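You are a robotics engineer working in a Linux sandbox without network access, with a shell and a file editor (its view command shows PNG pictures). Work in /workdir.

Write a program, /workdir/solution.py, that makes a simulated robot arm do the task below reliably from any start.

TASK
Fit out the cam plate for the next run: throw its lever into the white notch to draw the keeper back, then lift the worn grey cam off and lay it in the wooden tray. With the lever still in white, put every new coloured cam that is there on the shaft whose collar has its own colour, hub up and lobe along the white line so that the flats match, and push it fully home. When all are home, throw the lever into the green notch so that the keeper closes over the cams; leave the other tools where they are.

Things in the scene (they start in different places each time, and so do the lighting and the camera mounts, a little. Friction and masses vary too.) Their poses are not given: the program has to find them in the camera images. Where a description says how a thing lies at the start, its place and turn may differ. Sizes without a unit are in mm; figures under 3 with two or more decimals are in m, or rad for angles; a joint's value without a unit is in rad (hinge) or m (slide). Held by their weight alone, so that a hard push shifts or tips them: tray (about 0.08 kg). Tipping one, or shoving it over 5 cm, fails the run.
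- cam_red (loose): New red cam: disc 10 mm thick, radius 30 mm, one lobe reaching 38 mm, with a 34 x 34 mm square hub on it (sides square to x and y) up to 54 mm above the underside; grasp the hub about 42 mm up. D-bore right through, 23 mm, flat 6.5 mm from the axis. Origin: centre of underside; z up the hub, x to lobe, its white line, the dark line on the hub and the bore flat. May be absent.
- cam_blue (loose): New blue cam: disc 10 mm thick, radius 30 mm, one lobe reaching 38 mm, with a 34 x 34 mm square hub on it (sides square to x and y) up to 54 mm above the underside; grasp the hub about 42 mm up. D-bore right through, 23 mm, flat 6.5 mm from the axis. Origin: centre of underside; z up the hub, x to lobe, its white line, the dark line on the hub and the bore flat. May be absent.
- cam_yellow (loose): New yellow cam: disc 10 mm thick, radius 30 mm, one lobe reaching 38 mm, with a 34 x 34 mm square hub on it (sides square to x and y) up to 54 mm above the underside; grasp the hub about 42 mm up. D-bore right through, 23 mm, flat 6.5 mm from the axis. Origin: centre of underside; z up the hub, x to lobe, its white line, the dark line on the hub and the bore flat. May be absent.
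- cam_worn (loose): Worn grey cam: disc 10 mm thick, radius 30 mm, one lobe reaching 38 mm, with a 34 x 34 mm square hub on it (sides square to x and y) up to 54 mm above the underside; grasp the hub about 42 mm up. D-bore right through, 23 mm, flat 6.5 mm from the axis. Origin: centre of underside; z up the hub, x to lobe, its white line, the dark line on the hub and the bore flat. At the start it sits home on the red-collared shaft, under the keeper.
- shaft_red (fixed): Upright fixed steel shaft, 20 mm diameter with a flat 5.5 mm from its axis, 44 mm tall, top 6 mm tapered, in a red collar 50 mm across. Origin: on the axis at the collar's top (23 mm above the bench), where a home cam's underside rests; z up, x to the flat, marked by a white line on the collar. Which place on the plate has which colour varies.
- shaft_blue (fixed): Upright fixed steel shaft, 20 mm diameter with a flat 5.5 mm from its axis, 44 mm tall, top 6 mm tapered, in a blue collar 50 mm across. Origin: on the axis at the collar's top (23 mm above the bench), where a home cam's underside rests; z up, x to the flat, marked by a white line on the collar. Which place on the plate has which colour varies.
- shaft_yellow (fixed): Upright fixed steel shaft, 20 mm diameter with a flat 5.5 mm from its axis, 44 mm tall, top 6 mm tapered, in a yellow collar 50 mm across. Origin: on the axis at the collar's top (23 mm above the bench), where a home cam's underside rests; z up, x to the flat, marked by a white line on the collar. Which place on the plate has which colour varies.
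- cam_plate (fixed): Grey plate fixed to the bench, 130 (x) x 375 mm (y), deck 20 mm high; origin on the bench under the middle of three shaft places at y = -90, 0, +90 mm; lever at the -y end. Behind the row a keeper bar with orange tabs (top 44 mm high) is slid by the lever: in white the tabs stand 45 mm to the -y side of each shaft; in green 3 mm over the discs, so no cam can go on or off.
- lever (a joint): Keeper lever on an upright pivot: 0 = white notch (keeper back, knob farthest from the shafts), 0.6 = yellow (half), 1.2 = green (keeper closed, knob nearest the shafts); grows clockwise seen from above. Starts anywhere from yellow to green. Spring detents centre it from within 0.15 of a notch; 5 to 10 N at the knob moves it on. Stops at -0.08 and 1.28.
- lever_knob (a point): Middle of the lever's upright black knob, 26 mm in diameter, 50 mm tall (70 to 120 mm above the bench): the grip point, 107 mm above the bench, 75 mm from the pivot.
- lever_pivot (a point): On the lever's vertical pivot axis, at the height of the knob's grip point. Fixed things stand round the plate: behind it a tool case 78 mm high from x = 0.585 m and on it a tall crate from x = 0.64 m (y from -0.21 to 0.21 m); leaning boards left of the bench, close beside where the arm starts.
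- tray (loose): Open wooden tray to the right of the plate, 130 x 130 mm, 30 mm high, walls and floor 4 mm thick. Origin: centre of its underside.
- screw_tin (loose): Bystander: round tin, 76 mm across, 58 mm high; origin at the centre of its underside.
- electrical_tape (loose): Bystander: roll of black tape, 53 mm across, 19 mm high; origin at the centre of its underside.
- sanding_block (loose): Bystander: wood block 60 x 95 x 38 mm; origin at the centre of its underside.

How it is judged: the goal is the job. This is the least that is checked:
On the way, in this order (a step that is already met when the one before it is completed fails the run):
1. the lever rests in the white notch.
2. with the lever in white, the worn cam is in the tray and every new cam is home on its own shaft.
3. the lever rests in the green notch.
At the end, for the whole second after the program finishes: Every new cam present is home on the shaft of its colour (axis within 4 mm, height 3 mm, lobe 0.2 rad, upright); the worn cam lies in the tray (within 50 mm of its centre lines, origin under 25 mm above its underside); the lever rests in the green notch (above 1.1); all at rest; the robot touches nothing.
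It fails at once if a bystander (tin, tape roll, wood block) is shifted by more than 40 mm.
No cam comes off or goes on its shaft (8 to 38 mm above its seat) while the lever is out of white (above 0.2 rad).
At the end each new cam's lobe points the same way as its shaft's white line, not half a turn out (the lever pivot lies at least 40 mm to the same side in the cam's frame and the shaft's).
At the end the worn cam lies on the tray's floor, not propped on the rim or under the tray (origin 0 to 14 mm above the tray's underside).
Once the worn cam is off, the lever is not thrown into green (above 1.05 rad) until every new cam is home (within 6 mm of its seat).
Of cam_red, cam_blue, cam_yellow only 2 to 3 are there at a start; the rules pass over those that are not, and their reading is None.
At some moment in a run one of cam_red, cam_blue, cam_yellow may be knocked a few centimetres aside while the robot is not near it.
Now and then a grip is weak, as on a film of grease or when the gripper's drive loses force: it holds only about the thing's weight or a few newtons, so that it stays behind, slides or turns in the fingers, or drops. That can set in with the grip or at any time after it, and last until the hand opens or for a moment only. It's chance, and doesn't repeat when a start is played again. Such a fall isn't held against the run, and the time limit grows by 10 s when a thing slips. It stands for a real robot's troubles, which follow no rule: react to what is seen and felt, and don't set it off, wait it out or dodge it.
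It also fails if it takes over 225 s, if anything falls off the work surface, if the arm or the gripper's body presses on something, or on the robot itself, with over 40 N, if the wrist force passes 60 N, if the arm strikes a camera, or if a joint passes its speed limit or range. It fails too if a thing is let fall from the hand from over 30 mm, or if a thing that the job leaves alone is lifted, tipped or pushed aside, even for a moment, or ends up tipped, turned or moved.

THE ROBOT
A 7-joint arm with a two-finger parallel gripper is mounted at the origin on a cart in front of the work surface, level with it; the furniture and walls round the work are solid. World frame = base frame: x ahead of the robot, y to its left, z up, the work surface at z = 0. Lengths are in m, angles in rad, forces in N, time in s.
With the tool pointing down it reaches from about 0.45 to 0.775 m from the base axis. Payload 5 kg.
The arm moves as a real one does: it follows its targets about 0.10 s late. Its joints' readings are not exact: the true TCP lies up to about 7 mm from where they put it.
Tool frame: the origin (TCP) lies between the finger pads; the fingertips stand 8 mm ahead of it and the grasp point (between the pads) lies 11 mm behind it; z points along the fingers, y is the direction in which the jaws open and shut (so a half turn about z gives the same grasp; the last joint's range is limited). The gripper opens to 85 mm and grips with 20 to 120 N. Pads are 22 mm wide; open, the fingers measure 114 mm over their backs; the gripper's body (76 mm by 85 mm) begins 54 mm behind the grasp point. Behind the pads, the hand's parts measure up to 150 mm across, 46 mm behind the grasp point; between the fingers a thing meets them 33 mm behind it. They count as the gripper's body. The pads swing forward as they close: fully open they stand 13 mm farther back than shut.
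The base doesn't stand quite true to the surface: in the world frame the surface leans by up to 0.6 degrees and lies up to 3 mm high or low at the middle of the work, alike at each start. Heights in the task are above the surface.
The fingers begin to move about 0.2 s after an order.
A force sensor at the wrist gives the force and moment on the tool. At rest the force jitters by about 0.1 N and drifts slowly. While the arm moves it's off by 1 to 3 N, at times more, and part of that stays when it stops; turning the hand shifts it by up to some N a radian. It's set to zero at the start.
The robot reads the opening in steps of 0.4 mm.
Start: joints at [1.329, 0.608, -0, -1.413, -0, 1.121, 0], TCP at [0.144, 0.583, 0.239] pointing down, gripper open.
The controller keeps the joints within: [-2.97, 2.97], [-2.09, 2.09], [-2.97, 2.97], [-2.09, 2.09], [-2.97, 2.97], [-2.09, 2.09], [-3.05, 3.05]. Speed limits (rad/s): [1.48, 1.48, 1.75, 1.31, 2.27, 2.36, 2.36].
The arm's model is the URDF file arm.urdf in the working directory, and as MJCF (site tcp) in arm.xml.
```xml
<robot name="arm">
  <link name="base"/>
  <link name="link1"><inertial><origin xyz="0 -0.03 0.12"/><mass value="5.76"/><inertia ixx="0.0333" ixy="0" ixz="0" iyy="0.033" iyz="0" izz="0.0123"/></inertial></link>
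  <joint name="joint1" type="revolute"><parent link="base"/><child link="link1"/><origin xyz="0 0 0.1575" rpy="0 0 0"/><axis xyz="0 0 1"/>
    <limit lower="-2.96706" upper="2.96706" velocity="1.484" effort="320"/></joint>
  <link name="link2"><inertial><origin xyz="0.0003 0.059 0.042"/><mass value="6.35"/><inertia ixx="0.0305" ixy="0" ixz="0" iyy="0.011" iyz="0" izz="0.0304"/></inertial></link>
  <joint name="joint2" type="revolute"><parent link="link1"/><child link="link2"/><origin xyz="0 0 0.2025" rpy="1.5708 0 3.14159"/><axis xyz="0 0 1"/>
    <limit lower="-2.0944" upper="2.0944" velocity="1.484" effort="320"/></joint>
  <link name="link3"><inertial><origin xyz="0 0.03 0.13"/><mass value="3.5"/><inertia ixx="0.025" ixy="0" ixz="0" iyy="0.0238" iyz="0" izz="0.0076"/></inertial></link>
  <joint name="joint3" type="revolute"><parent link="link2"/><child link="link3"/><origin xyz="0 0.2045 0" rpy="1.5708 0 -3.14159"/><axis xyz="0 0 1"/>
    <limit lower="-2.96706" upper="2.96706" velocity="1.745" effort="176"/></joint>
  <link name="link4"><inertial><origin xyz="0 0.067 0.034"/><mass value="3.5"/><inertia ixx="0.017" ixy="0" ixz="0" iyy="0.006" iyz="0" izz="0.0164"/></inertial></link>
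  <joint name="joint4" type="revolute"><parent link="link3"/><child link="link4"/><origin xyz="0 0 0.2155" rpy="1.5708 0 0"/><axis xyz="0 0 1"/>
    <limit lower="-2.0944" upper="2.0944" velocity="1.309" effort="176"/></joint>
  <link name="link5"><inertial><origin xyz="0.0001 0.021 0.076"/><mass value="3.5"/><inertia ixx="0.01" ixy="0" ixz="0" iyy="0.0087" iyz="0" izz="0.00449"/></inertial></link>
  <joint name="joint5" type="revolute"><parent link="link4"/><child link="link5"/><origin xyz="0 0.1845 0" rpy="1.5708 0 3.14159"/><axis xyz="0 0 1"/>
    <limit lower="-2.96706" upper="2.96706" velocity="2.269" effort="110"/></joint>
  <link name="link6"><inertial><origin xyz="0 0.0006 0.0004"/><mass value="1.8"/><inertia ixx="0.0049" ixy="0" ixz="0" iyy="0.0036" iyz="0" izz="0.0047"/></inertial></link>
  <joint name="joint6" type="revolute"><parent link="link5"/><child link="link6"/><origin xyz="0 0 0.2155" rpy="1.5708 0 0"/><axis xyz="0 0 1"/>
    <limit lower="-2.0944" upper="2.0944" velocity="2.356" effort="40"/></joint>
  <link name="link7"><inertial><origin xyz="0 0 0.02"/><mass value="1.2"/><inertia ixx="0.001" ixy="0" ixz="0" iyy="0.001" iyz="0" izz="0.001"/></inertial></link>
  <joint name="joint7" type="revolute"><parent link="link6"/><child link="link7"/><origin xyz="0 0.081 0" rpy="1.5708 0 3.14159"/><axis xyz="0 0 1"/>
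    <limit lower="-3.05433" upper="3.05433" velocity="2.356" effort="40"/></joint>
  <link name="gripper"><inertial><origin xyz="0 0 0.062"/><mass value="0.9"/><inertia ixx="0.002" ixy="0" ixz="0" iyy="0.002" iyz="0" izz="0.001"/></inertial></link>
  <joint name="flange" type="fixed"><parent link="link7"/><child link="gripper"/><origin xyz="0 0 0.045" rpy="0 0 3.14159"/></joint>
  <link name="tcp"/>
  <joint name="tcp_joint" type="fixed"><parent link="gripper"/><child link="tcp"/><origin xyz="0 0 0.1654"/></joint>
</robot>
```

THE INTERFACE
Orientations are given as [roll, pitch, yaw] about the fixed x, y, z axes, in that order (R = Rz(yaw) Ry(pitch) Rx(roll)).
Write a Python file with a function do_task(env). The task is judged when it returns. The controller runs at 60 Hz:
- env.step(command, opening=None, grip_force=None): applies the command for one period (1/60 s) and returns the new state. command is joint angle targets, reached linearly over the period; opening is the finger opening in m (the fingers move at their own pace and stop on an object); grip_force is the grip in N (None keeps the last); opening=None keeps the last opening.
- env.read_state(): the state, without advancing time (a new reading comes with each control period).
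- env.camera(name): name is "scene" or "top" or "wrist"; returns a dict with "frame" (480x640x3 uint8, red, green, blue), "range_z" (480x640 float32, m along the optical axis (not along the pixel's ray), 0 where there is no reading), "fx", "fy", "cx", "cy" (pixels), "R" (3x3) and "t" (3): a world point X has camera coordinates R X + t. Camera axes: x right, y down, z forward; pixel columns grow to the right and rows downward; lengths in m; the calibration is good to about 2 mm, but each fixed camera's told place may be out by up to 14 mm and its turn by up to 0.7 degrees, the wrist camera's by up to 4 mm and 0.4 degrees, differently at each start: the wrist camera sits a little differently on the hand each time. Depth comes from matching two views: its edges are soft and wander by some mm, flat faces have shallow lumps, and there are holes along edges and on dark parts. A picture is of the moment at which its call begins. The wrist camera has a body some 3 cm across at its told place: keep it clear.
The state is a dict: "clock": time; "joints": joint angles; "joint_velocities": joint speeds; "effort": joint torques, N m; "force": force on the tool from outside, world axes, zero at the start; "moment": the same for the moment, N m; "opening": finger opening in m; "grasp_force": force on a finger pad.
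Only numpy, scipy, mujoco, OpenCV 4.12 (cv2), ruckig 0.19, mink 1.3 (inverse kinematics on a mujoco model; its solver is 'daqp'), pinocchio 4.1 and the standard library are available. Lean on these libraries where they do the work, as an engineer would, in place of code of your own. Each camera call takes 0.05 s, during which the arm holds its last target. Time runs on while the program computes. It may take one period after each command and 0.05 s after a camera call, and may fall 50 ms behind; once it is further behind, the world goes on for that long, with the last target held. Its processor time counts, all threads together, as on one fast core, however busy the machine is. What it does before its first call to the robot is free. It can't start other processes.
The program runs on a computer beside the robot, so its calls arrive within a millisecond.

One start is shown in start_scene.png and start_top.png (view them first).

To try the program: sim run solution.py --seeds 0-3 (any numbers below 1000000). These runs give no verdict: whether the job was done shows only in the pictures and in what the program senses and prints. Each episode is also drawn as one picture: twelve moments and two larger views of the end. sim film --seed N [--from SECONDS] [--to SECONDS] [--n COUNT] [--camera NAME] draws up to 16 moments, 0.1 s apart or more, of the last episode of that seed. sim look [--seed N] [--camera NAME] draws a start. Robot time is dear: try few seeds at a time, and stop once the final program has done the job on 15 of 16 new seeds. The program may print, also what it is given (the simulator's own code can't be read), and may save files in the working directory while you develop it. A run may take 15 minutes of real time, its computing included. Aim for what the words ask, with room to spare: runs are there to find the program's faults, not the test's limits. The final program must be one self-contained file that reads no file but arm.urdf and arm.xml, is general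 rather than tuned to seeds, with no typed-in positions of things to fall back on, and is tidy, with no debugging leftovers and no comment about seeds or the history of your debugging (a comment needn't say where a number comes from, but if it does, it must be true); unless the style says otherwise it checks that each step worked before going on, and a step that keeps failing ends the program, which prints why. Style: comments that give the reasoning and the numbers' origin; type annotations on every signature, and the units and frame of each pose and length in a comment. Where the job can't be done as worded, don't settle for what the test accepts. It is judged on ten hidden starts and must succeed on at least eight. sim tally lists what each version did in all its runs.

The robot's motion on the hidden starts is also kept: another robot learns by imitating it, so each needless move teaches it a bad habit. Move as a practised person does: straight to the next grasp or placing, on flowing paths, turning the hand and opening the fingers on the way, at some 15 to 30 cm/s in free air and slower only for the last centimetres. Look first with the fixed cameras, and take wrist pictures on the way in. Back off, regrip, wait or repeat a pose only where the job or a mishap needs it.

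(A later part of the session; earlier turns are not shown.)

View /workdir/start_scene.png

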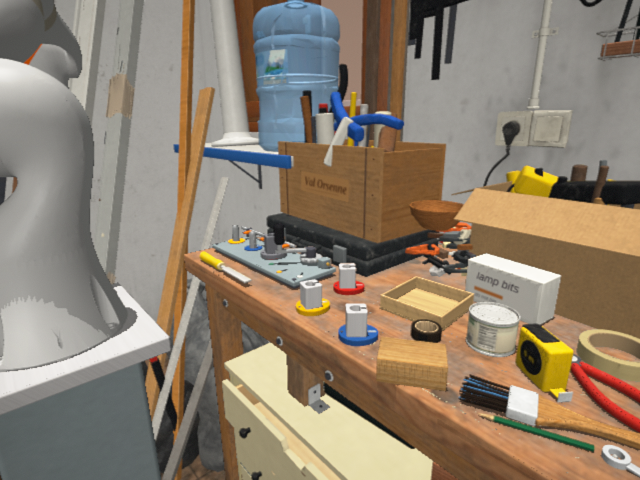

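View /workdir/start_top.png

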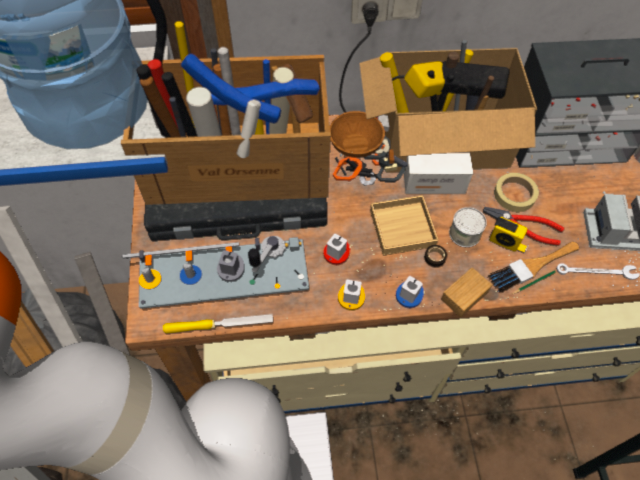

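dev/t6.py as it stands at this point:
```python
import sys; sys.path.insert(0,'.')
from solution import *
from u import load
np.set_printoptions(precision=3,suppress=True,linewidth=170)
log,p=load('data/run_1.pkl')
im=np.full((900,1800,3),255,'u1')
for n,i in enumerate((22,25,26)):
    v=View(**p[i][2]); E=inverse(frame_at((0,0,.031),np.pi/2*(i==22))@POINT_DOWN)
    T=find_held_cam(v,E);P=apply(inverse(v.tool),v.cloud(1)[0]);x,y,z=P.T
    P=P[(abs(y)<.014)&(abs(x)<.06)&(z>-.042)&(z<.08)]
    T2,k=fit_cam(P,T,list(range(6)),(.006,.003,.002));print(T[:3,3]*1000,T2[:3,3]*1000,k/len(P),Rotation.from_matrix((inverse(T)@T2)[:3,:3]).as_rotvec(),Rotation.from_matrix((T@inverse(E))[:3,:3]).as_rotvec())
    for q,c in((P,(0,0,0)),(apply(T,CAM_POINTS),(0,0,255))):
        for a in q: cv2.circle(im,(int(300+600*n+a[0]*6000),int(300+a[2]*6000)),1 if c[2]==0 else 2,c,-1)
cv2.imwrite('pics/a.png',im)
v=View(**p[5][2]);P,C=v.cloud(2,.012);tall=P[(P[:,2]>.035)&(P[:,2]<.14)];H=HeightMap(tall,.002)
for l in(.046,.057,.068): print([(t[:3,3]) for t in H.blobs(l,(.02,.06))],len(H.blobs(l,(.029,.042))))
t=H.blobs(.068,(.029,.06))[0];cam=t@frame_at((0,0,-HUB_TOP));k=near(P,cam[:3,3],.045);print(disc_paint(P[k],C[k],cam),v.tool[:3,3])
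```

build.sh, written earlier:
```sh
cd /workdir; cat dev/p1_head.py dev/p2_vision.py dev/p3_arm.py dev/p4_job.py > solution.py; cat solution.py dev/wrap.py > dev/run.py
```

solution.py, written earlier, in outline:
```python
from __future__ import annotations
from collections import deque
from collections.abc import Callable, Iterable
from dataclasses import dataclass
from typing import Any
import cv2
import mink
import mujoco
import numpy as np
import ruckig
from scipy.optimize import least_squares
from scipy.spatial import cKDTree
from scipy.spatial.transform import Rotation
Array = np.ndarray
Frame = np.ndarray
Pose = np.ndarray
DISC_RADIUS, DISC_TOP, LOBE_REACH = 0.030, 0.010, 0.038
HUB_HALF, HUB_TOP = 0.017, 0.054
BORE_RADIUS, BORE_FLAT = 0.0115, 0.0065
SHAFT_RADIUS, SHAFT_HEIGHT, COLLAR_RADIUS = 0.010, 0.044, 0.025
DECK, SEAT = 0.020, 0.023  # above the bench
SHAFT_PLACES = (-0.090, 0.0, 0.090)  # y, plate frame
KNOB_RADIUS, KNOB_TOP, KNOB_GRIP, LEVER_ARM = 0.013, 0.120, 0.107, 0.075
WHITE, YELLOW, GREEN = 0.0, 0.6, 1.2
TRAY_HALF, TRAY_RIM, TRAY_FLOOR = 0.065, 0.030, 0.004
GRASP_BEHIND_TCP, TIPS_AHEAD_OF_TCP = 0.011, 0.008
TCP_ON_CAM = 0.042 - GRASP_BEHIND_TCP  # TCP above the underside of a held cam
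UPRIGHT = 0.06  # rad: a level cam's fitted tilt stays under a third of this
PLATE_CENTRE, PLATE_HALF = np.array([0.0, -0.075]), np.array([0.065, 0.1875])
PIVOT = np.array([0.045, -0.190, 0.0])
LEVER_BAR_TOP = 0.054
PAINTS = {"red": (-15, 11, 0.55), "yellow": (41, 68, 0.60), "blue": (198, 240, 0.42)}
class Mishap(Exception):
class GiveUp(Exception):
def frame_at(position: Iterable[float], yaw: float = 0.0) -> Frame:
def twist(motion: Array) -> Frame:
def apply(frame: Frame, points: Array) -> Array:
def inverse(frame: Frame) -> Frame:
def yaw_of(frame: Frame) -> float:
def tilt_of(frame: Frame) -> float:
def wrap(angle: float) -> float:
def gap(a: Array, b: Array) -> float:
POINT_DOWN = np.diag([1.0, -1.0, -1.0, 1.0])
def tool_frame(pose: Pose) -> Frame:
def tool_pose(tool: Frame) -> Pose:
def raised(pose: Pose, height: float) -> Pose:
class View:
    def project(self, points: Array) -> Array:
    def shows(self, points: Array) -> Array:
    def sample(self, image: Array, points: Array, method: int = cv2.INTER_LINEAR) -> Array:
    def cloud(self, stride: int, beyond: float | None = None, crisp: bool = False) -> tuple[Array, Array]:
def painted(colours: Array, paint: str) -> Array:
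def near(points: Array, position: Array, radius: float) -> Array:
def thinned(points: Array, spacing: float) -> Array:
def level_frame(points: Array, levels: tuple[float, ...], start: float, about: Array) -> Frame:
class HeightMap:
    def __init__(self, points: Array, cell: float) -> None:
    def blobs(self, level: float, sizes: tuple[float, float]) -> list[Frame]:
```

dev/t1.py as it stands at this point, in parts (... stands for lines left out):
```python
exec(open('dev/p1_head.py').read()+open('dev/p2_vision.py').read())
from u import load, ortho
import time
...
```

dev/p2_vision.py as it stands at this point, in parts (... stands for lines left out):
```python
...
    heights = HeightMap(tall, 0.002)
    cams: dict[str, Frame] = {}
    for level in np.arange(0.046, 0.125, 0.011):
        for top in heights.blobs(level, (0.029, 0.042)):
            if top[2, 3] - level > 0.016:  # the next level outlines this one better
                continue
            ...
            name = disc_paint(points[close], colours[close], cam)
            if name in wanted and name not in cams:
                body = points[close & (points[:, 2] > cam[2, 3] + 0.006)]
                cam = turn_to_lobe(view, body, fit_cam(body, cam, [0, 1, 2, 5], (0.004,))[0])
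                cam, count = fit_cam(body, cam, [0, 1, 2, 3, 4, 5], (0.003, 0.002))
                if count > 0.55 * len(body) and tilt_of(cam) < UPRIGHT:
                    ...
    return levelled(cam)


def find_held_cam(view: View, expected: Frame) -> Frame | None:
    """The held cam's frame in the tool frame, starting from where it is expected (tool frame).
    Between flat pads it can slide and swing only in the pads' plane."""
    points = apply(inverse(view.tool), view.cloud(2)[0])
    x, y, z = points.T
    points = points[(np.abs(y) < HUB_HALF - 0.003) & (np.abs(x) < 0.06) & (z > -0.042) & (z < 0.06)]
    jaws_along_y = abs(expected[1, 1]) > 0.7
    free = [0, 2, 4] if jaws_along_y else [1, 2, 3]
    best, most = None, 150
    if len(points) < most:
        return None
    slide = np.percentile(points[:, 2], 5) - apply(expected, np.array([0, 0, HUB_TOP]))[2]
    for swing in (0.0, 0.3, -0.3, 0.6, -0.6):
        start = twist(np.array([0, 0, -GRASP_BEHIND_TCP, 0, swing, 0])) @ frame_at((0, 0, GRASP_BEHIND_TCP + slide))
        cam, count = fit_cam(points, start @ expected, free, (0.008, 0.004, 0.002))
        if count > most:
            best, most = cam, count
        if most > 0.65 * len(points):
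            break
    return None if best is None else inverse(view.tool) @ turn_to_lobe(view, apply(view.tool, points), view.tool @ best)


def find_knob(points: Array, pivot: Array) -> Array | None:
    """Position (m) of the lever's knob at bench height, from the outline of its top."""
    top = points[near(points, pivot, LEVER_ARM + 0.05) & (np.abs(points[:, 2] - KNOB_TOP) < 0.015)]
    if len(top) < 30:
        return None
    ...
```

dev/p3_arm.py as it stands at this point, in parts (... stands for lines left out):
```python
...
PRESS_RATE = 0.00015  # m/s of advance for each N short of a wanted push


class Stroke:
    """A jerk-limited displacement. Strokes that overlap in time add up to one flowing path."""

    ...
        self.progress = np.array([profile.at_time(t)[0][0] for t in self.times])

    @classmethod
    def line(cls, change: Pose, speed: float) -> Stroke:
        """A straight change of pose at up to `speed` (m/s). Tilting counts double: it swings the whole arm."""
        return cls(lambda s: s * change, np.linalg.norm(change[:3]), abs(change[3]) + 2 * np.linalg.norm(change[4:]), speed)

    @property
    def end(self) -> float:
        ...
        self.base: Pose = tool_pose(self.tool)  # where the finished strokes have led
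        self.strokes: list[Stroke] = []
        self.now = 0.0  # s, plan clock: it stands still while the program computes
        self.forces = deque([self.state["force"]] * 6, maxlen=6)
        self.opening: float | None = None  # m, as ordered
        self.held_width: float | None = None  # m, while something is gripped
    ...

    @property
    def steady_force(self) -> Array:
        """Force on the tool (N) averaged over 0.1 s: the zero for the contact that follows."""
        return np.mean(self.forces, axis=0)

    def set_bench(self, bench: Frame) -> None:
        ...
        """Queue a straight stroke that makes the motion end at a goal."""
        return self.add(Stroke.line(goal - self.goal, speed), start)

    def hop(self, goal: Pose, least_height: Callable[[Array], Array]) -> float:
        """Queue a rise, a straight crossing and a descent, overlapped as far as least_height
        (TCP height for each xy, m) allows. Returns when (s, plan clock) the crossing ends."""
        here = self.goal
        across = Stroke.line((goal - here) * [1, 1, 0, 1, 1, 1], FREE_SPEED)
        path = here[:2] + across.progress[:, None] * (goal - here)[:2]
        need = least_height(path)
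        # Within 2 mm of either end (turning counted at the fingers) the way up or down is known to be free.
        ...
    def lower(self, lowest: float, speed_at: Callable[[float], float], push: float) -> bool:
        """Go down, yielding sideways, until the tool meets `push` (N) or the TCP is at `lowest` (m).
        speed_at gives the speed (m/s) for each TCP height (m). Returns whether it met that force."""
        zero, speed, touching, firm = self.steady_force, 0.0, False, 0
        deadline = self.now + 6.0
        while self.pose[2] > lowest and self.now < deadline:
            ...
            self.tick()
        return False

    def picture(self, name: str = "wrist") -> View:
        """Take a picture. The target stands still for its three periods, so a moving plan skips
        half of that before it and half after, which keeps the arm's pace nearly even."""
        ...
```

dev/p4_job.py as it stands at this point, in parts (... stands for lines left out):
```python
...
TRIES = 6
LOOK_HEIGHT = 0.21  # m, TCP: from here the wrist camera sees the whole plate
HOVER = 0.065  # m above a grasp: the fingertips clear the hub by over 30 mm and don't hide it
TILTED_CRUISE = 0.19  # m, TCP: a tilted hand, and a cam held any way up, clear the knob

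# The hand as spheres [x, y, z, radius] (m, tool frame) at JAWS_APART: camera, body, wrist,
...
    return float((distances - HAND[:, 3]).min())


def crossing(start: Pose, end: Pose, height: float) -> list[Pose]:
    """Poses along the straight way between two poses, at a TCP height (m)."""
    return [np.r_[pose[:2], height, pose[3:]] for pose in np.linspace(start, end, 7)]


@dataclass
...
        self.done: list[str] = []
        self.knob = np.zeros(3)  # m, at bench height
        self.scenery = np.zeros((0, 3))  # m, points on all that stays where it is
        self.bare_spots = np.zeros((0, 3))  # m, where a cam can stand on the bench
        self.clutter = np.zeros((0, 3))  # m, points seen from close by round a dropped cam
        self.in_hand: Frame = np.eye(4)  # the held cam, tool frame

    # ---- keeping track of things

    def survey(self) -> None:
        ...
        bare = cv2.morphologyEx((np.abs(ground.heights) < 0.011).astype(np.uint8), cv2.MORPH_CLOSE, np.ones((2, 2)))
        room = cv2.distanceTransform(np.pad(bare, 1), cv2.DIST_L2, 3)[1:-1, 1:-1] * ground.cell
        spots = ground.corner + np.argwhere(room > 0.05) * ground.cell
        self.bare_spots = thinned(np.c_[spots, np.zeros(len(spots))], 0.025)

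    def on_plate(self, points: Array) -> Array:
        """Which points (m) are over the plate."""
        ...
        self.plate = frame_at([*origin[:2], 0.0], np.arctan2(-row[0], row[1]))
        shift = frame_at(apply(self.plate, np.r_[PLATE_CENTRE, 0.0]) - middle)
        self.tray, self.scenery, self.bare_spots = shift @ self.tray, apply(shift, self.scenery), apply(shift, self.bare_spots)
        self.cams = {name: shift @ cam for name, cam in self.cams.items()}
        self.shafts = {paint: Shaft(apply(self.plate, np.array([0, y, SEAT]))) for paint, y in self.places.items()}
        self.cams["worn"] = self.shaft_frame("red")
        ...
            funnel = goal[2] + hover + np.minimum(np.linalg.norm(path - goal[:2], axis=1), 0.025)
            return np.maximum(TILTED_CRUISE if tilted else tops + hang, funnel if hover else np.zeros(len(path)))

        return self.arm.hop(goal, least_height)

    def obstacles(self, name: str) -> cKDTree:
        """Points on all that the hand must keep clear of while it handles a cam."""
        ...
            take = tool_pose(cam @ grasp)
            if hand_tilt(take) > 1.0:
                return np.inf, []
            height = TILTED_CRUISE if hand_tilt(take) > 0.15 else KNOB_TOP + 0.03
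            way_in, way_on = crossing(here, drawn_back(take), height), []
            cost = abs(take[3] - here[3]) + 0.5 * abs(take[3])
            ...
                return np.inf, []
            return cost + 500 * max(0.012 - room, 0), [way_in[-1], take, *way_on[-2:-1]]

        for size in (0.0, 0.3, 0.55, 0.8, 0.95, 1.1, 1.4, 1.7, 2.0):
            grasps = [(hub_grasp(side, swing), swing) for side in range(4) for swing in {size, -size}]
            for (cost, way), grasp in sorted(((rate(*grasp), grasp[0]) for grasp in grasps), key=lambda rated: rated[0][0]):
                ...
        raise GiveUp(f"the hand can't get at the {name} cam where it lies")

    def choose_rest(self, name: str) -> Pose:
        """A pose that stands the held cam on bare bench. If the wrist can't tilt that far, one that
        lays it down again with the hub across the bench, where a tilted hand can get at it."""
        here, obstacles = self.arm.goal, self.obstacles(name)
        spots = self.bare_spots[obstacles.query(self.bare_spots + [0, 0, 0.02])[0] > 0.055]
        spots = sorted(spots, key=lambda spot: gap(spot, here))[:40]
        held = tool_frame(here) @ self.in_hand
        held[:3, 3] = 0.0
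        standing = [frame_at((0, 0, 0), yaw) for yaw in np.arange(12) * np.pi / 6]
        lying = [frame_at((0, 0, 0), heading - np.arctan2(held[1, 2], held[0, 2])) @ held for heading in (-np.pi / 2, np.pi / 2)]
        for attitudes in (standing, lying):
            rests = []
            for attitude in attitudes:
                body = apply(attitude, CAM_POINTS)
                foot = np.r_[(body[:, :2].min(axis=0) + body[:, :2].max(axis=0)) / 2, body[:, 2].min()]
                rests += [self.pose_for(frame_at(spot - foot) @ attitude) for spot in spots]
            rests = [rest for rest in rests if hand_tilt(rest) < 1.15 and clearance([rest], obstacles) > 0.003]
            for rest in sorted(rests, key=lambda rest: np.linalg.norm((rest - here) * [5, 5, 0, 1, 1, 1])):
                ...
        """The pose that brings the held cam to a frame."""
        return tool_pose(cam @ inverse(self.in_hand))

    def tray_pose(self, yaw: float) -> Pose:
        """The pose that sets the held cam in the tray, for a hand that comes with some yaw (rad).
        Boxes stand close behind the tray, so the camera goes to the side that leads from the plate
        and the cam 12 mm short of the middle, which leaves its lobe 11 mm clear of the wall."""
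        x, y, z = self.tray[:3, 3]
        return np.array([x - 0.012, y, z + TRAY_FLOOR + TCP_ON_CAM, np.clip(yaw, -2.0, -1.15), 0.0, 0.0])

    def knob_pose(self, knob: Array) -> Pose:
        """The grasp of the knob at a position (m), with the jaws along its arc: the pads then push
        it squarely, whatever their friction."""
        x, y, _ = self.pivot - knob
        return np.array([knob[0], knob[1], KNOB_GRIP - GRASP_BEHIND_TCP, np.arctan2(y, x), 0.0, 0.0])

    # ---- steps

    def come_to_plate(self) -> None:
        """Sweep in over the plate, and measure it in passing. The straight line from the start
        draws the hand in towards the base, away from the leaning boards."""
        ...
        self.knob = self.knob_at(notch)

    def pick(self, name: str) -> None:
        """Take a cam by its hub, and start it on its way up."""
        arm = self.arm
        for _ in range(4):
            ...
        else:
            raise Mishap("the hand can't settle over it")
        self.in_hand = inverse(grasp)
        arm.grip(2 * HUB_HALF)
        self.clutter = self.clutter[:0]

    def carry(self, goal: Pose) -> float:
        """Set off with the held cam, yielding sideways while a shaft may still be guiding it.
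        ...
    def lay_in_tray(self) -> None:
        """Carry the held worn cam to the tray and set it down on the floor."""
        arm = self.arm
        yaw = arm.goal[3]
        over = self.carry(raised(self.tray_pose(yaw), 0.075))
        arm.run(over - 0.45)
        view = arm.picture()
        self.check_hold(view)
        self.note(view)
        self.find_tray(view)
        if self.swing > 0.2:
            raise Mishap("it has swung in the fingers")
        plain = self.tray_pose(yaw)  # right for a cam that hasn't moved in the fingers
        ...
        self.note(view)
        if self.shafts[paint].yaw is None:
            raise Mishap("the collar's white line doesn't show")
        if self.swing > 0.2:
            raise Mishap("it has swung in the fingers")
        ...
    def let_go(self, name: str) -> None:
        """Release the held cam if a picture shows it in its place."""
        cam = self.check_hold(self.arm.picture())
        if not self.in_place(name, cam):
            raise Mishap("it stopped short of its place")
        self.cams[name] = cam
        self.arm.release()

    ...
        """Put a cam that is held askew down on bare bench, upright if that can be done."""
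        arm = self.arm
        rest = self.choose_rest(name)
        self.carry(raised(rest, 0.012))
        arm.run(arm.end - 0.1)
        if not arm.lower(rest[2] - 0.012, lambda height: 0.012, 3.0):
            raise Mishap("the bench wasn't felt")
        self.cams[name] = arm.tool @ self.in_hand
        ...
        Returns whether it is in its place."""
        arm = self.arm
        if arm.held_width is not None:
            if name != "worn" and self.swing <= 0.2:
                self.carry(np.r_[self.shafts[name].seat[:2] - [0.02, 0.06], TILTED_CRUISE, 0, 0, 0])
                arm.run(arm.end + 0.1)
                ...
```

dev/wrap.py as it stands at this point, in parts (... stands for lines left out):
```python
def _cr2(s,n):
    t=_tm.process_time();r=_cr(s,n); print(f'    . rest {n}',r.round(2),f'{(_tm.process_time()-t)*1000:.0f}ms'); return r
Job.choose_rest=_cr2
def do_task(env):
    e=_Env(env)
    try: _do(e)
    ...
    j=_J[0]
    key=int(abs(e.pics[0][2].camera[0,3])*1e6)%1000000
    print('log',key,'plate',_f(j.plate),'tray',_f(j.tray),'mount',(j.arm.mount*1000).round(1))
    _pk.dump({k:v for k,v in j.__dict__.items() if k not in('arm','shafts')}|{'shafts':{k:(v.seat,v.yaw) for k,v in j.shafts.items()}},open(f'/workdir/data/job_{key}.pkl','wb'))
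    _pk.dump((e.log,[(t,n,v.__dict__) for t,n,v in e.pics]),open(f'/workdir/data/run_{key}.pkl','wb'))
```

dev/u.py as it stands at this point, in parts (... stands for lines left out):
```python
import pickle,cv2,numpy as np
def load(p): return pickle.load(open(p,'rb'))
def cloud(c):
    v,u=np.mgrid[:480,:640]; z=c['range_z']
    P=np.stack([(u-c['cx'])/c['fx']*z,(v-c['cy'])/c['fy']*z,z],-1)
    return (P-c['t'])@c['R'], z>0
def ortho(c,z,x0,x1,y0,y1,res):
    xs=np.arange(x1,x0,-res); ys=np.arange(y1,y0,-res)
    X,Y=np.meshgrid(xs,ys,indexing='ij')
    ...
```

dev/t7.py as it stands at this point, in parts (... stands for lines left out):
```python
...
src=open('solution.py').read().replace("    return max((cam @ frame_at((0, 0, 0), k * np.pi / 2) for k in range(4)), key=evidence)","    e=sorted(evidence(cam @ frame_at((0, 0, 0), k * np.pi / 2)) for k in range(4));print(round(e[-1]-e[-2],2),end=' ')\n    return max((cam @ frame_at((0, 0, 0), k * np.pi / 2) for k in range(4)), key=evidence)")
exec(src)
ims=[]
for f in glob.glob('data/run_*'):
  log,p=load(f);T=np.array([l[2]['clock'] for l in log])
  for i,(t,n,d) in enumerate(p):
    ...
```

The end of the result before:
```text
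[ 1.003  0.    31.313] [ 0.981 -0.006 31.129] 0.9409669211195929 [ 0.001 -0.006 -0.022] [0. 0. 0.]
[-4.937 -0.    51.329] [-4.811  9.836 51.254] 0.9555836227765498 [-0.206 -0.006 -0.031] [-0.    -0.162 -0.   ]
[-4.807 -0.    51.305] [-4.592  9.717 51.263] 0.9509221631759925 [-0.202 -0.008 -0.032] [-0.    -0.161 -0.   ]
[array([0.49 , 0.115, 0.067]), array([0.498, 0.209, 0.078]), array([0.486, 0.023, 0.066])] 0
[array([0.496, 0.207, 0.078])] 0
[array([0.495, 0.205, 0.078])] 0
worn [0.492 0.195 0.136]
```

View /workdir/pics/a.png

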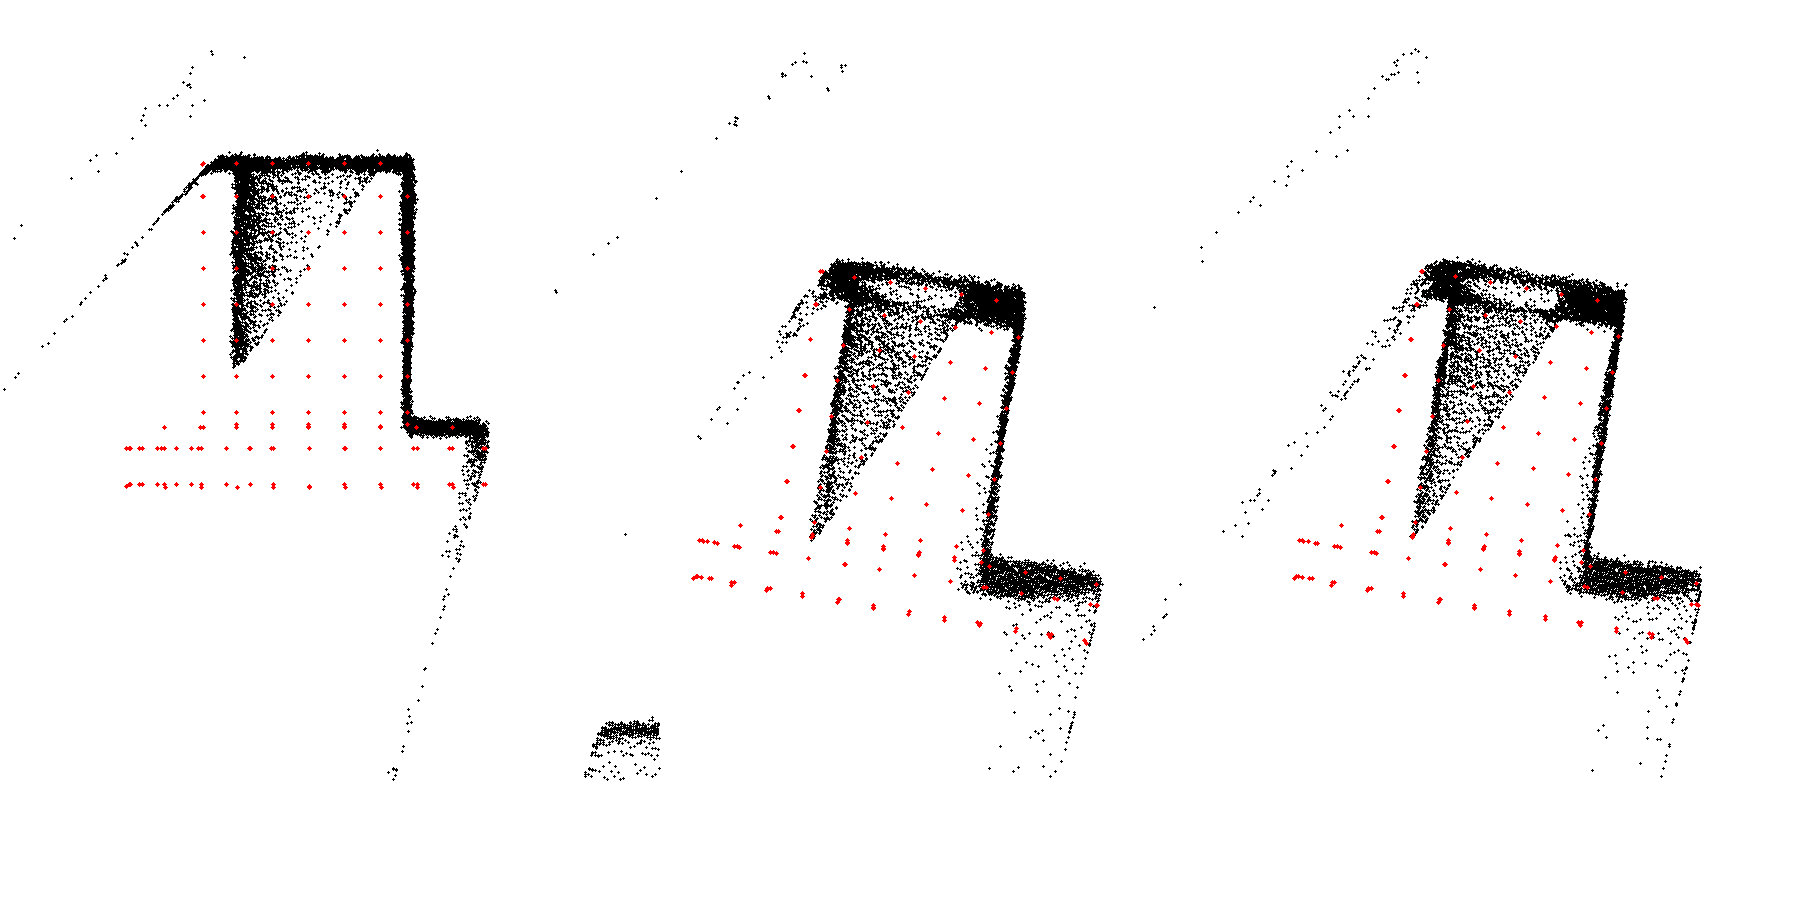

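```bash
cd /workdir; python - <<'E'
def sub(s,a,b):
    assert a in s, a
    return s.replace(a,b)
s=open('dev/p2_vision.py').read()
s=sub(s,"heights.blobs(level, (0.029, 0.042))","heights.blobs(level, (0.028, 0.050))")
s=sub(s,"[0, 1, 2, 5], (0.004,))[0])","[0, 1, 2, 5], (0.006, 0.003))[0])")
a=s.index("def find_held_cam(");b=s.index("def find_knob(")
s=s[:a]+'''def find_held_cam(view: View, expected: Frame) -> Frame | None:
    """The held cam's frame in the tool frame, starting from where it is expected (tool frame).
    Mostly it slides and swings in the pads' plane, but in the fingertips it can also roll."""
    points = apply(inverse(view.tool), view.cloud(2)[0])
    x, y, z = points.T
    points = points[(np.abs(y) < HUB_HALF - 0.003) & (np.abs(x) < 0.06) & (z > -0.042) & (z < 0.06)]  # between the pads
    if len(points) < 300:
        return None
    in_plane = [0, 2, 4] if abs(expected[1, 1]) > 0.7 else [1, 2, 3]
    best, best_share = None, 0.5
    for swing in (0.0, 0.3, -0.3, 0.6, -0.6, 0.9, -0.9, 1.2, -1.2):
        cam = twist(np.array([0, 0, -GRASP_BEHIND_TCP, 0, swing, 0])) @ frame_at((0, 0, GRASP_BEHIND_TCP)) @ expected
        cam[2, 3] += np.percentile(points[:, 2], 2) - np.percentile(apply(cam, CAM_POINTS)[:, 2], 1)
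        cam = fit_cam(points, cam, in_plane, (0.010, 0.005))[0]
        cam, count = fit_cam(points, cam, [0, 1, 2, 3, 4], (0.004, 0.002))
        if count / len(points) > best_share:
            best, best_share = cam, count / len(points)
        if best_share > 0.68:  # the ground under a seated cam takes up the rest
            break
    if best is not None and tilt_of(POINT_DOWN @ best) < 0.3:  # the hub's top faces the camera
        best = inverse(view.tool) @ turn_to_lobe(view, apply(view.tool, points), view.tool @ best)
    return best


'''+s[b:]
open('dev/p2_vision.py','w').write(s)

s=open('dev/p3_arm.py').read()
s=sub(s,'deque([self.state["force"]] * 6, maxlen=6)','deque([self.state["force"]] * 2, maxlen=60)')
s=sub(s,'''averaged over 0.1 s: the zero for the contact that follows."""
        return np.mean(''','''over the last second, jolts aside: the zero for a coming contact."""
        return np.median(''')
s=sub(s,'''    def line(cls, change: Pose, speed: float) -> Stroke:
        """A straight change of pose at up to `speed` (m/s). Tilting counts double: it swings the whole arm."""
        return cls(lambda s: s * change, np.linalg.norm(change[:3]), abs(change[3]) + 2 * np.linalg.norm(change[4:]), speed)
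''','''    def line(cls, change: Pose, speed: float, bow: float = 0.0) -> Stroke:
        """A change of pose at up to `speed` (m/s): straight, or bowed by some m towards the robot's
        side of the bench. Tilting counts double, since it swings the whole arm."""
        return cls(lambda s: bowed(change, bow, s), np.hypot(np.linalg.norm(change[:3]), 3 * bow),
                   abs(change[3]) + 2 * np.linalg.norm(change[4:]), speed)
''')
s=sub(s,'''class Stroke:''','''def bowed(change: Pose, bow: float, progress: Array | float) -> Pose:
    """The part of a change of pose made at some progress (0..1), on a path bowed by `bow` (m) to -x."""
    return np.multiply.outer(progress, change) - np.multiply.outer(4 * progress * (1 - progress), [bow, 0, 0, 0, 0, 0])


class Stroke:''')
s=sub(s,'''least_height: Callable[[Array], Array]) -> float:
        """Queue a rise, a straight crossing and a descent, overlapped as far as least_height
        (TCP height for each xy, m) allows.''','''bow: float, least_height: Callable[[Array], Array]) -> float:
        """Queue a rise, a crossing (bowed by `bow`, m) and a descent, overlapped as far as least_height
        (TCP height for each xy, m) allows.''')
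s=sub(s,"[1, 1, 0, 1, 1, 1], FREE_SPEED)","[1, 1, 0, 1, 1, 1], FREE_SPEED, bow)")
s=sub(s,"path = here[:2] + across.progress[:, None] * (goal - here)[:2]","path = (here + across.shape(across.progress))[:, :2]")
a=s.index("        zero, speed, touching, firm");b=s.index("    def picture(")
s=s[:a]+'''        zero, speed, firm, deadline = self.steady_force, 0.0, 0, self.now + 6.0
        touched_at = np.inf  # m, TCP height of the latest contact
        while self.pose[2] > lowest and self.now < deadline:
            load = self.state["force"][2] - zero[2]
            if load > 3.5:
                if self.pose[2] < touched_at - 0.0006:
                    # The contact is stiff and the target runs ahead of the arm: take that lead back.
                    self.base, self.strokes = self.pose, []
                    self.base[2] += 1.3 * max(self.tool[2, 3] - self.base[2], 0.0)
                touched_at = self.pose[2]
            firm = firm + 1 if load > push else 0
            if firm == 4:
                return True
            pressing = self.pose[2] > touched_at - 0.0006
            wanted = PRESS_RATE * (1.5 * push - load) if pressing else speed_at(self.pose[2])
            speed = min(wanted, max(speed, 0.0) + (0.5 if speed > 0.02 else 0.08) * PERIOD)
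            self.base[2] -= speed * PERIOD
            self.give_way(zero)
            self.tick()
        return False

'''+s[b:]
open('dev/p3_arm.py','w').write(s)

s=open('dev/p4_job.py').read()
s=sub(s,'''def crossing(start: Pose, end: Pose, height: float) -> list[Pose]:
    """Poses along the straight way between two poses, at a TCP height (m)."""
    return [np.r_[pose[:2], height, pose[3:]] for pose in np.linspace(start, end, 7)]
''','''def crossing(start: Pose, end: Pose, height: float, bow: float = 0.0) -> list[Pose]:
    """Poses along the way between two poses, at a TCP height (m) and bowed by `bow` (m)."""
    return [np.r_[pose[:2], height, pose[3:]] for pose in start + bowed(end - start, bow, np.linspace(0, 1, 9))]
''')
s=sub(s,'''        self.bare_spots = np.zeros((0, 3))''','''        self.tall_scenery = cKDTree(self.scenery)  # the part that a crossing hand could reach
        self.bare_spots = np.zeros((0, 3))''')
s=sub(s,'''        self.cams = {name: shift @ cam''','''        self.tall_scenery = cKDTree(self.scenery[self.scenery[:, 2] > 0.10])
        self.cams = {name: shift @ cam''')
s=sub(s,'''        self.bare_spots = thinned(np.c_[spots, np.zeros(len(spots))], 0.025)
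''','''        self.bare_spots = thinned(np.c_[spots, np.zeros(len(spots))], 0.02)
''')
s=sub(s,'''        return self.arm.hop(goal, least_height)
''','''        # Bow away from the crate and the boxes by as little as gives the camera room.
        for bow in (0.0, 0.015, 0.03, 0.045, 0.06):
            way = crossing(self.arm.goal, goal, TILTED_CRUISE if tilted else KNOB_TOP, bow)
            if clearance(way[1:-1], self.tall_scenery) > min(0.018, clearance([way[0], way[-1]], self.tall_scenery) - 0.003):
                break
        return self.arm.hop(goal, bow, least_height)
''')
a=s.index("            height = TILTED_CRUISE if hand_tilt(take)");b=s.index("        for size in (0.0")
s=s[:a]+'''            poses, cost = [drawn_back(take), take], abs(take[3] - here[3]) + 0.5 * abs(take[3])
            if swing == 0:
                put = self.tray_pose(self.tray_yaw(take[3])) if name == "worn" else tool_pose(self.shaft_frame(name) @ grasp)
                poses += [drawn_back(put), put]
                cost += abs(put[3] - take[3]) + 0.5 * abs(put[3])
                if name != "worn":  # a camera that trails the hand can't see the shaft on the way in
                    cost += 2.0 * max(-put[3] - 0.3, 0)
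            tilted = hand_tilt(take) > UPRIGHT / 2
            way_in = crossing(here, poses[0], TILTED_CRUISE) if tilted else []
            room = clearance(way_in[1:] + poses, obstacles)
            if room < (0.0 if tilted else -0.006):  # the spheres are roomier than the hand
                return np.inf, []
            return cost + 500 * max(0.012 - room, 0), way_in[-1:] + poses[:3]

'''+s[b:]
s=sub(s,'''        spots = sorted(spots, key=lambda spot: gap(spot, here))[:40]
''','''        spots = sorted(spots, key=lambda spot: gap(spot, here))[:40]
        in_tray = [self.tray[:3, 3] + [0, 0, TRAY_FLOOR]] if name == "worn" else []
''')
s=sub(s,'''        for attitudes in (standing, lying):''','''        for attitudes, places in ((standing, in_tray), (standing, spots), (lying, spots)):''')
s=sub(s,"@ attitude) for spot in spots]","@ attitude) for spot in places]")
s=sub(s,"stands the held cam on bare bench. If the wrist can't tilt that far, one that\n        lays it down again with","stands the held cam on bare bench, or the worn one in the tray. If the wrist can't\n        tilt that far, one that lays it down again with")
s=sub(s,"the hub across the bench, where a tilted hand can get at it.","its hub along the bench, as suits a tilted hand.")
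a=s.index("    def tray_pose(");b=s.index("    def knob_pose(")
s=s[:a]+'''    def tray_pose(self, yaw: float) -> Pose:
        """The pose, at a yaw (rad), that sets a well-held cam in the tray. Boxes stand close behind,
        so it goes 12 mm short of the middle, which leaves its lobe 11 mm clear of the wall."""
        x, y, z = self.tray[:3, 3]
        return np.array([x - 0.012, y, z + TRAY_FLOOR + TCP_ON_CAM, yaw, 0.0, 0.0])

    def tray_yaw(self, yaw: float) -> float:
        """The hand's yaw (rad) at the tray, nearest to a given one, that turns the camera away from
        the boxes. It goes to the right, where it leads the way and sees the tray early."""
        def cost(option: float) -> float:
            put = self.tray_pose(option)
            return abs(option - yaw) + 200 * max(0.02 - clearance([put, drawn_back(put)], self.tall_scenery), 0)

        return min(np.arange(-2.1, -0.6, 0.2), key=cost)

'''+s[b:]
s=sub(s,"        yaw = arm.goal[3]\n","        yaw = self.tray_yaw(arm.goal[3])\n")
s=sub(s,'''        arm.grip(2 * HUB_HALF)
        self.clutter = self.clutter[:0]
''','''        arm.grip(2 * HUB_HALF)
        self.clutter, self.misses = self.clutter[:0], 0
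''')
s=sub(s,'''"""Take a cam by its hub, and start it on its way up."""''','''"""Take a cam by its hub."""''')
s=sub(s,'''        self.in_hand: Frame = np.eye(4)  # the held cam, tool frame
''','''        self.in_hand: Frame = np.eye(4)  # the held cam, tool frame
        self.misses = 0  # placings that fell short with the present grasp
''')
s=sub(s,'''        if not self.in_place(name, cam):
            raise''','''        if not self.in_place(name, cam):
            self.misses += 1
            raise''')
s=sub(s,'''        if self.swing > 0.2:
            self.set_down(name)
''','''        if hand_tilt(self.arm.goal) > UPRIGHT / 2 or self.swing > MOST_SWING:  # a fallen cam may shift as it is taken
            self.carry(np.r_[self.arm.goal[:2], TILTED_CRUISE, self.arm.goal[3:]])
            self.arm.run()
            self.check_hold(self.arm.picture())
        if self.swing > MOST_SWING or self.misses >= 2:
            self.set_down(name)
''')
s=s.replace("if self.swing > 0.2:","if self.swing > MOST_SWING:").replace("self.swing <= 0.2","self.swing <= MOST_SWING")
s=sub(s,"TILTED_CRUISE = ","MOST_SWING = 0.2  # rad: the hand may tilt this far to make up for a cam that turned in the fingers\nTILTED_CRUISE = ")
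s=sub(s,"TRIES = 6","TRIES = 8")
s=sub(s,'''        self.carry(raised(rest, 0.012))
        arm.run(arm.end - 0.1)
        if not arm.lower(rest[2] - 0.012''','''        self.carry(raised(rest, 0.010))
        arm.run(arm.end - 0.1)
        if not arm.lower(rest[2] - 0.012''')
open('dev/p4_job.py','w').write(s)

s=open('dev/wrap.py').read()
s=sub(s,"[(t,n,v.__dict__) for t,n,v in e.pics]","[(t,n,v.__dict__|{'depth':(np.clip(v.depth,0,3.2)*2e4).astype('u2')}) for t,n,v in e.pics[:38]]")
s=sub(s,"not in('arm','shafts')","not in('arm','shafts','tall_scenery')")
s=sub(s,"def do_task(env):","""_h=Arm.hop
def _h2(s,g,b,l):
    if b: print('    . bow',b)
    return _h(s,g,b,l)
Arm.hop=_h2
def do_task(env):""")
open('dev/wrap.py','w').write(s)
s=open('dev/u.py').read()
s=sub(s,"def load(p): return pickle.load(open(p,'rb'))","""def load(p):
    r=pickle.load(open(p,'rb'))
    if '/run_' in p:
        for t,n,d in r[1]:
            if d['depth'].dtype==np.uint16: d['depth']=(d['depth']/2e4).astype('f4')
    return r""")
open('dev/u.py','w').write(s)
E
echo '(cat dev/run.py; echo "YRANGE=(-.26,-.05)"; sed "s/until=t+.22/until=t+.3/" dev/inject.py) > dev/drop.py' >> dev/build.sh; sh dev/build.sh; rm data/run_169038.pkl
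cat > dev/t6.py <<'E'
import sys,glob,time; sys.path.insert(0,'.')
from solution import *
from u import load
np.set_printoptions(precision=1,suppress=True,linewidth=170)
for f in glob.glob('data/run_*'):
  log,p=load(f);T=np.array([l[2]['clock'] for l in log]);print(f)
  for i,(t,n,d) in enumerate(p):
    op=log[min(np.searchsorted(T,t-.01),len(T)-1)][2]['opening'];v=View(**d)
    if .032<op<.035:
      t0=time.time();r=find_held_cam(v,inverse(frame_at((0,0,.031))@POINT_DOWN));print('  ',i,None if r is None else (r[:3,3]*1000,round(tilt_of(POINT_DOWN@r),3),round(yaw_of(r),2)),int((time.time()-t0)*1000),end=';')
    elif i>1:
      P,C=v.cloud(2,.012);print('  ',i,{k[0]:round(yaw_of(T),2) for k,T in find_standing_cams(v,P,C,['red','blue','yellow','worn']).items()},end=';')
  print()
E
python dev/t6.py | sed 's/array//g;s/np.float64//g'
```

```text
data/run_174955.pkl
   2 {'w': -0.83};   3 {'w': -0.78};   4 {'r': -0.03, 'y': 0.46};   5 {'w': -0.79};   6 (([-0.6,  0.1, 31.5]), 0.004, -0.0) 21;   7 (([-0.4, -0.2, 31.6]), 0.006, -0.0) 25;   8 {'y': 0.47};   9 (([ 0.5, -0.2, 31.6]), 0.002, -0.0) 23;   10 (([ 0.5, -0.3, 31.6]), 0.004, 0.0) 25;   11 {'r': -0.03};   12 {'r': -0.04};   13 {'r': -0.01};   14 (([ 1.4, -0.2, 32.2]), 0.003, 1.57) 29;   15 (([ 1.3, -0.3, 32.1]), 0.008, 1.57) 157;   16 {'y': 0.13};   17 {'y': 0.11};
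data/run_158196.pkl
   2 {'w': 0.24};   3 {'r': 0.17, 'w': 0.24};   4 {};   5 {'w': 0.27};   6 (([-0.3, -0.5, 31.1]), 0.019, -1.57) 19;   7 (([-0.1, -0.3, 31.1]), 0.015, -1.57) 23;   8 {'w': 0.29, 'y': -0.93};   9 (([ 0. ,  0.1, 31. ]), 0.007, 0.0) 18;   10 (([ 0. , -0.5, 31.1]), 0.011, 0.0) 23;   11 {'r': 0.15};   12 (([ 0.5,  0.1, 31.1]), 0.004, 0.0) 20;   13 (([ 0.4, -0.1, 31. ]), 0.003, 0.0) 22;   14 {};   15 {};
data/run_164532.pkl
   2 {'w': -0.6};   3 {'b': -0.45, 'w': -0.57};   4 {'r': 0.21, 'w': -0.62};   5 {'w': -0.62};   6 (([-0.1, -0.5, 30.8]), 0.008, 0.0) 19;   7 (([ 0.2, -0.2, 30.8]), 0.009, -0.0) 21;   8 {'y': 0.61};   9 (([ 0.3, -0.3, 30.7]), 0.011, 0.0) 21;   10 (([ 0.1,  0.1, 30.6]), 0.015, 0.0) 22;   11 {'r': 0.21, 'b': -0.47};   12 (([-0.1, -0.1, 30.6]), 0.003, -0.0) 20;   13 (([-0.2, -0.4, 30.6]), 0.005, 0.0) 22;   14 {'r': 0.21};   15 (([ 0.7, -0.1, 30.6]), 0.015, 1.57) 20;   16 (([ 0.6, -0.3, 30.6]), 0.019, 1.57) 151;   17 {'r': -0.62};   18 {'r': -0.61};
data/run_183250.pkl
   2 {'w': -0.31};   3 {'b': -0.71, 'y': 0.29, 'w': -0.28};   4 {'b': -0.71};   5 {'w': -0.27};   6 (([-0.2, -0.1, 31.2]), 0.003, 0.0) 20;   7 (([-0.1,  0.2, 31.1]), 0.006, 0.0) 25;   8 {'w': -1.17, 'b': -0.71};   9 (([-0.1, -0. , 30.8]), 0.002, -0.0) 19;   10 (([-0.2, -0.3, 30.8]), 0.004, -0.0) 20;   11 {'y': 0.24};   12 (([ 0.4,  0.2, 30.9]), 0.01, 0.0) 19;   13 (([ 0.4,  0.1, 30.9]), 0.008, -0.0) 23;   14 {'r': 0.11};   15 {'r': 0.1};   16 (([ 0.5,  0.1, 30.9]), 0.016, 1.57) 27;   17 (([ 0.3, -0.5, 30.8]), 0.018, 1.57) 154;   18 {'y': 0.45};   19 {'y': 0.44};
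data/run_1.pkl
   2 {'w': 0.5};   3 {'b': 0.23, 'w': 0.47};   4 {'r': -0.07};   5 {'w': 0.46};   6 {'w': 0.46};   7 {'w': 0.49};   8 {'b': 0.24};   9 {'r': -0.08, 'b': 0.25};   10 {'b': 0.24};   11 {'r': 0.11, 'b': 0.24};   12 {'w': -2.11};   13 {'r': 0.13, 'b': 0.21, 'w': -2.09};   14 {'r': 0.12, 'b': 0.27, 'w': -2.08};   15 (([ 0.2, -0.1, 31.2]), 0.011, 1.57) 22;   16 (([ 0.6,  0.2, 31.3]), 0.009, 1.57) 23;   17 {'r': 0.14, 'b': 0.24};   18 {'r': 0.14, 'b': 0.27};   19 {'r': 0.14, 'b': 0.25};   20 {'b': -0.49};   21 {'b': -0.47};   22 (([ 0.9, -0.1, 31.2]), 0.011, 1.57) 23;   23 (([ 0.6, -1.2, 31.2]), 0.016, 1.57) 164;   24 {'r': 0.13};   25 (([-4.8,  9.9, 51.3]), 0.259, -0.0) 52;   26 (([-4.7,  9.7, 51.2]), 0.253, -0.0) 55;   27 (([-4.5,  9.7, 51.4]), 0.254, -0.0) 50;   28 (([-4.7,  9.6, 51.3]), 0.259, -0.0) 51;
data/run_168343.pkl
   2 {'w': -0.06};   3 {'b': 0.82, 'w': -0.07};   4 {'r': 0.64, 'w': -0.05};   5 {'w': -0.05};   6 (([-0.1, -0.2, 31. ]), 0.004, -0.0) 19;   7 (([ 0.2, -0.6, 31. ]), 0.007, -0.0) 23;   8 {'r': 0.6, 'y': 0.29, 'b': 0.83};   9 {'y': 0.3, 'b': 0.83};   10 (([ 0. ,  0.2, 30.9]), 0.012, 0.0) 22;   11 (([ 0.1, -0.2, 30.9]), 0.008, -0.0) 24;   12 {'r': 0.63, 'b': 0.84};   13 (([ 0.5, -0.1, 31.1]), 0.008, 0.0) 32;   14 (([ 0.6, -0.4, 31.2]), 0.006, 0.0) 35;   15 {'r': 0.62};   16 (([ 0.4, -0.5, 31.1]), 0.01, 1.57) 21;   17 (([ 0.1, -0.4, 31. ]), 0.019, 1.57) 155;   18 {'r': -0.08};   19 {'r': -0.06};
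data/run_160654.pkl
   2 {'w': -0.51};   3 {'y': 0.27, 'w': -0.54};   4 {'r': 0.62};   5 {'w': -0.53};   6 {'w': -0.51};   7 {'w': -0.53};   8 (([-0.6, -0.1, 30.8]), 0.005, -0.0) 19;   9 (([-0.4, -0.4, 30.8]), 0.005, -0.0) 23;   10 {'w': -1.18, 'r': 0.63, 'b': -1.05};   11 (([-0.2,  0.1, 30.9]), 0.006, 0.0) 20;   12 (([-0.1, -0.4, 30.8]), 0.006, -0.0) 22;   13 {'r': 0.65, 'y': 0.22};   14 (([ 0.1, -0.3, 30.7]), 0.008, -0.0) 20;   15 (([-0.2, -0.3, 30.8]), 0.014, -0.0) 23;   16 {'r': 0.65};   17 (([ 0.7, -0.5, 30.8]), 0.011, 1.57) 23;   18 (([ 0.4, -0.9, 30.7]), 0.02, 1.57) 146;   19 {'y': 0.78};   20 {'y': 0.8, 'b': 0.04};
data/run_187510.pkl
   2 {'w': -0.76};   3 {'b': 0.7, 'w': -0.79};   4 {'b': 0.69};   5 {'w': -0.77};   6 (([-0.6, -0.2, 30.8]), 0.007, -0.0) 20;   7 (([-0.4, -0.3, 30.9]), 0.003, -0.0) 23;   8 {'b': 0.68};   9 (([ 0.3, -0.1, 30.8]), 0.009, -0.0) 18;   10 (([ 0.1,  0.1, 30.8]), 0.013, -0.0) 20;   11 {'w': -1.14, 'r': 0.23};   12 {'w': -1.17, 'r': 0.21};   13 {'w': -1.17, 'r': 0.22};   14 (([ 0.5,  0.1, 30.9]), 0.006, 0.0) 26;   15 (([ 0.3,  0.1, 30.8]), 0.013, -0.0) 25;   16 {'b': -0.45};   17 {};
```

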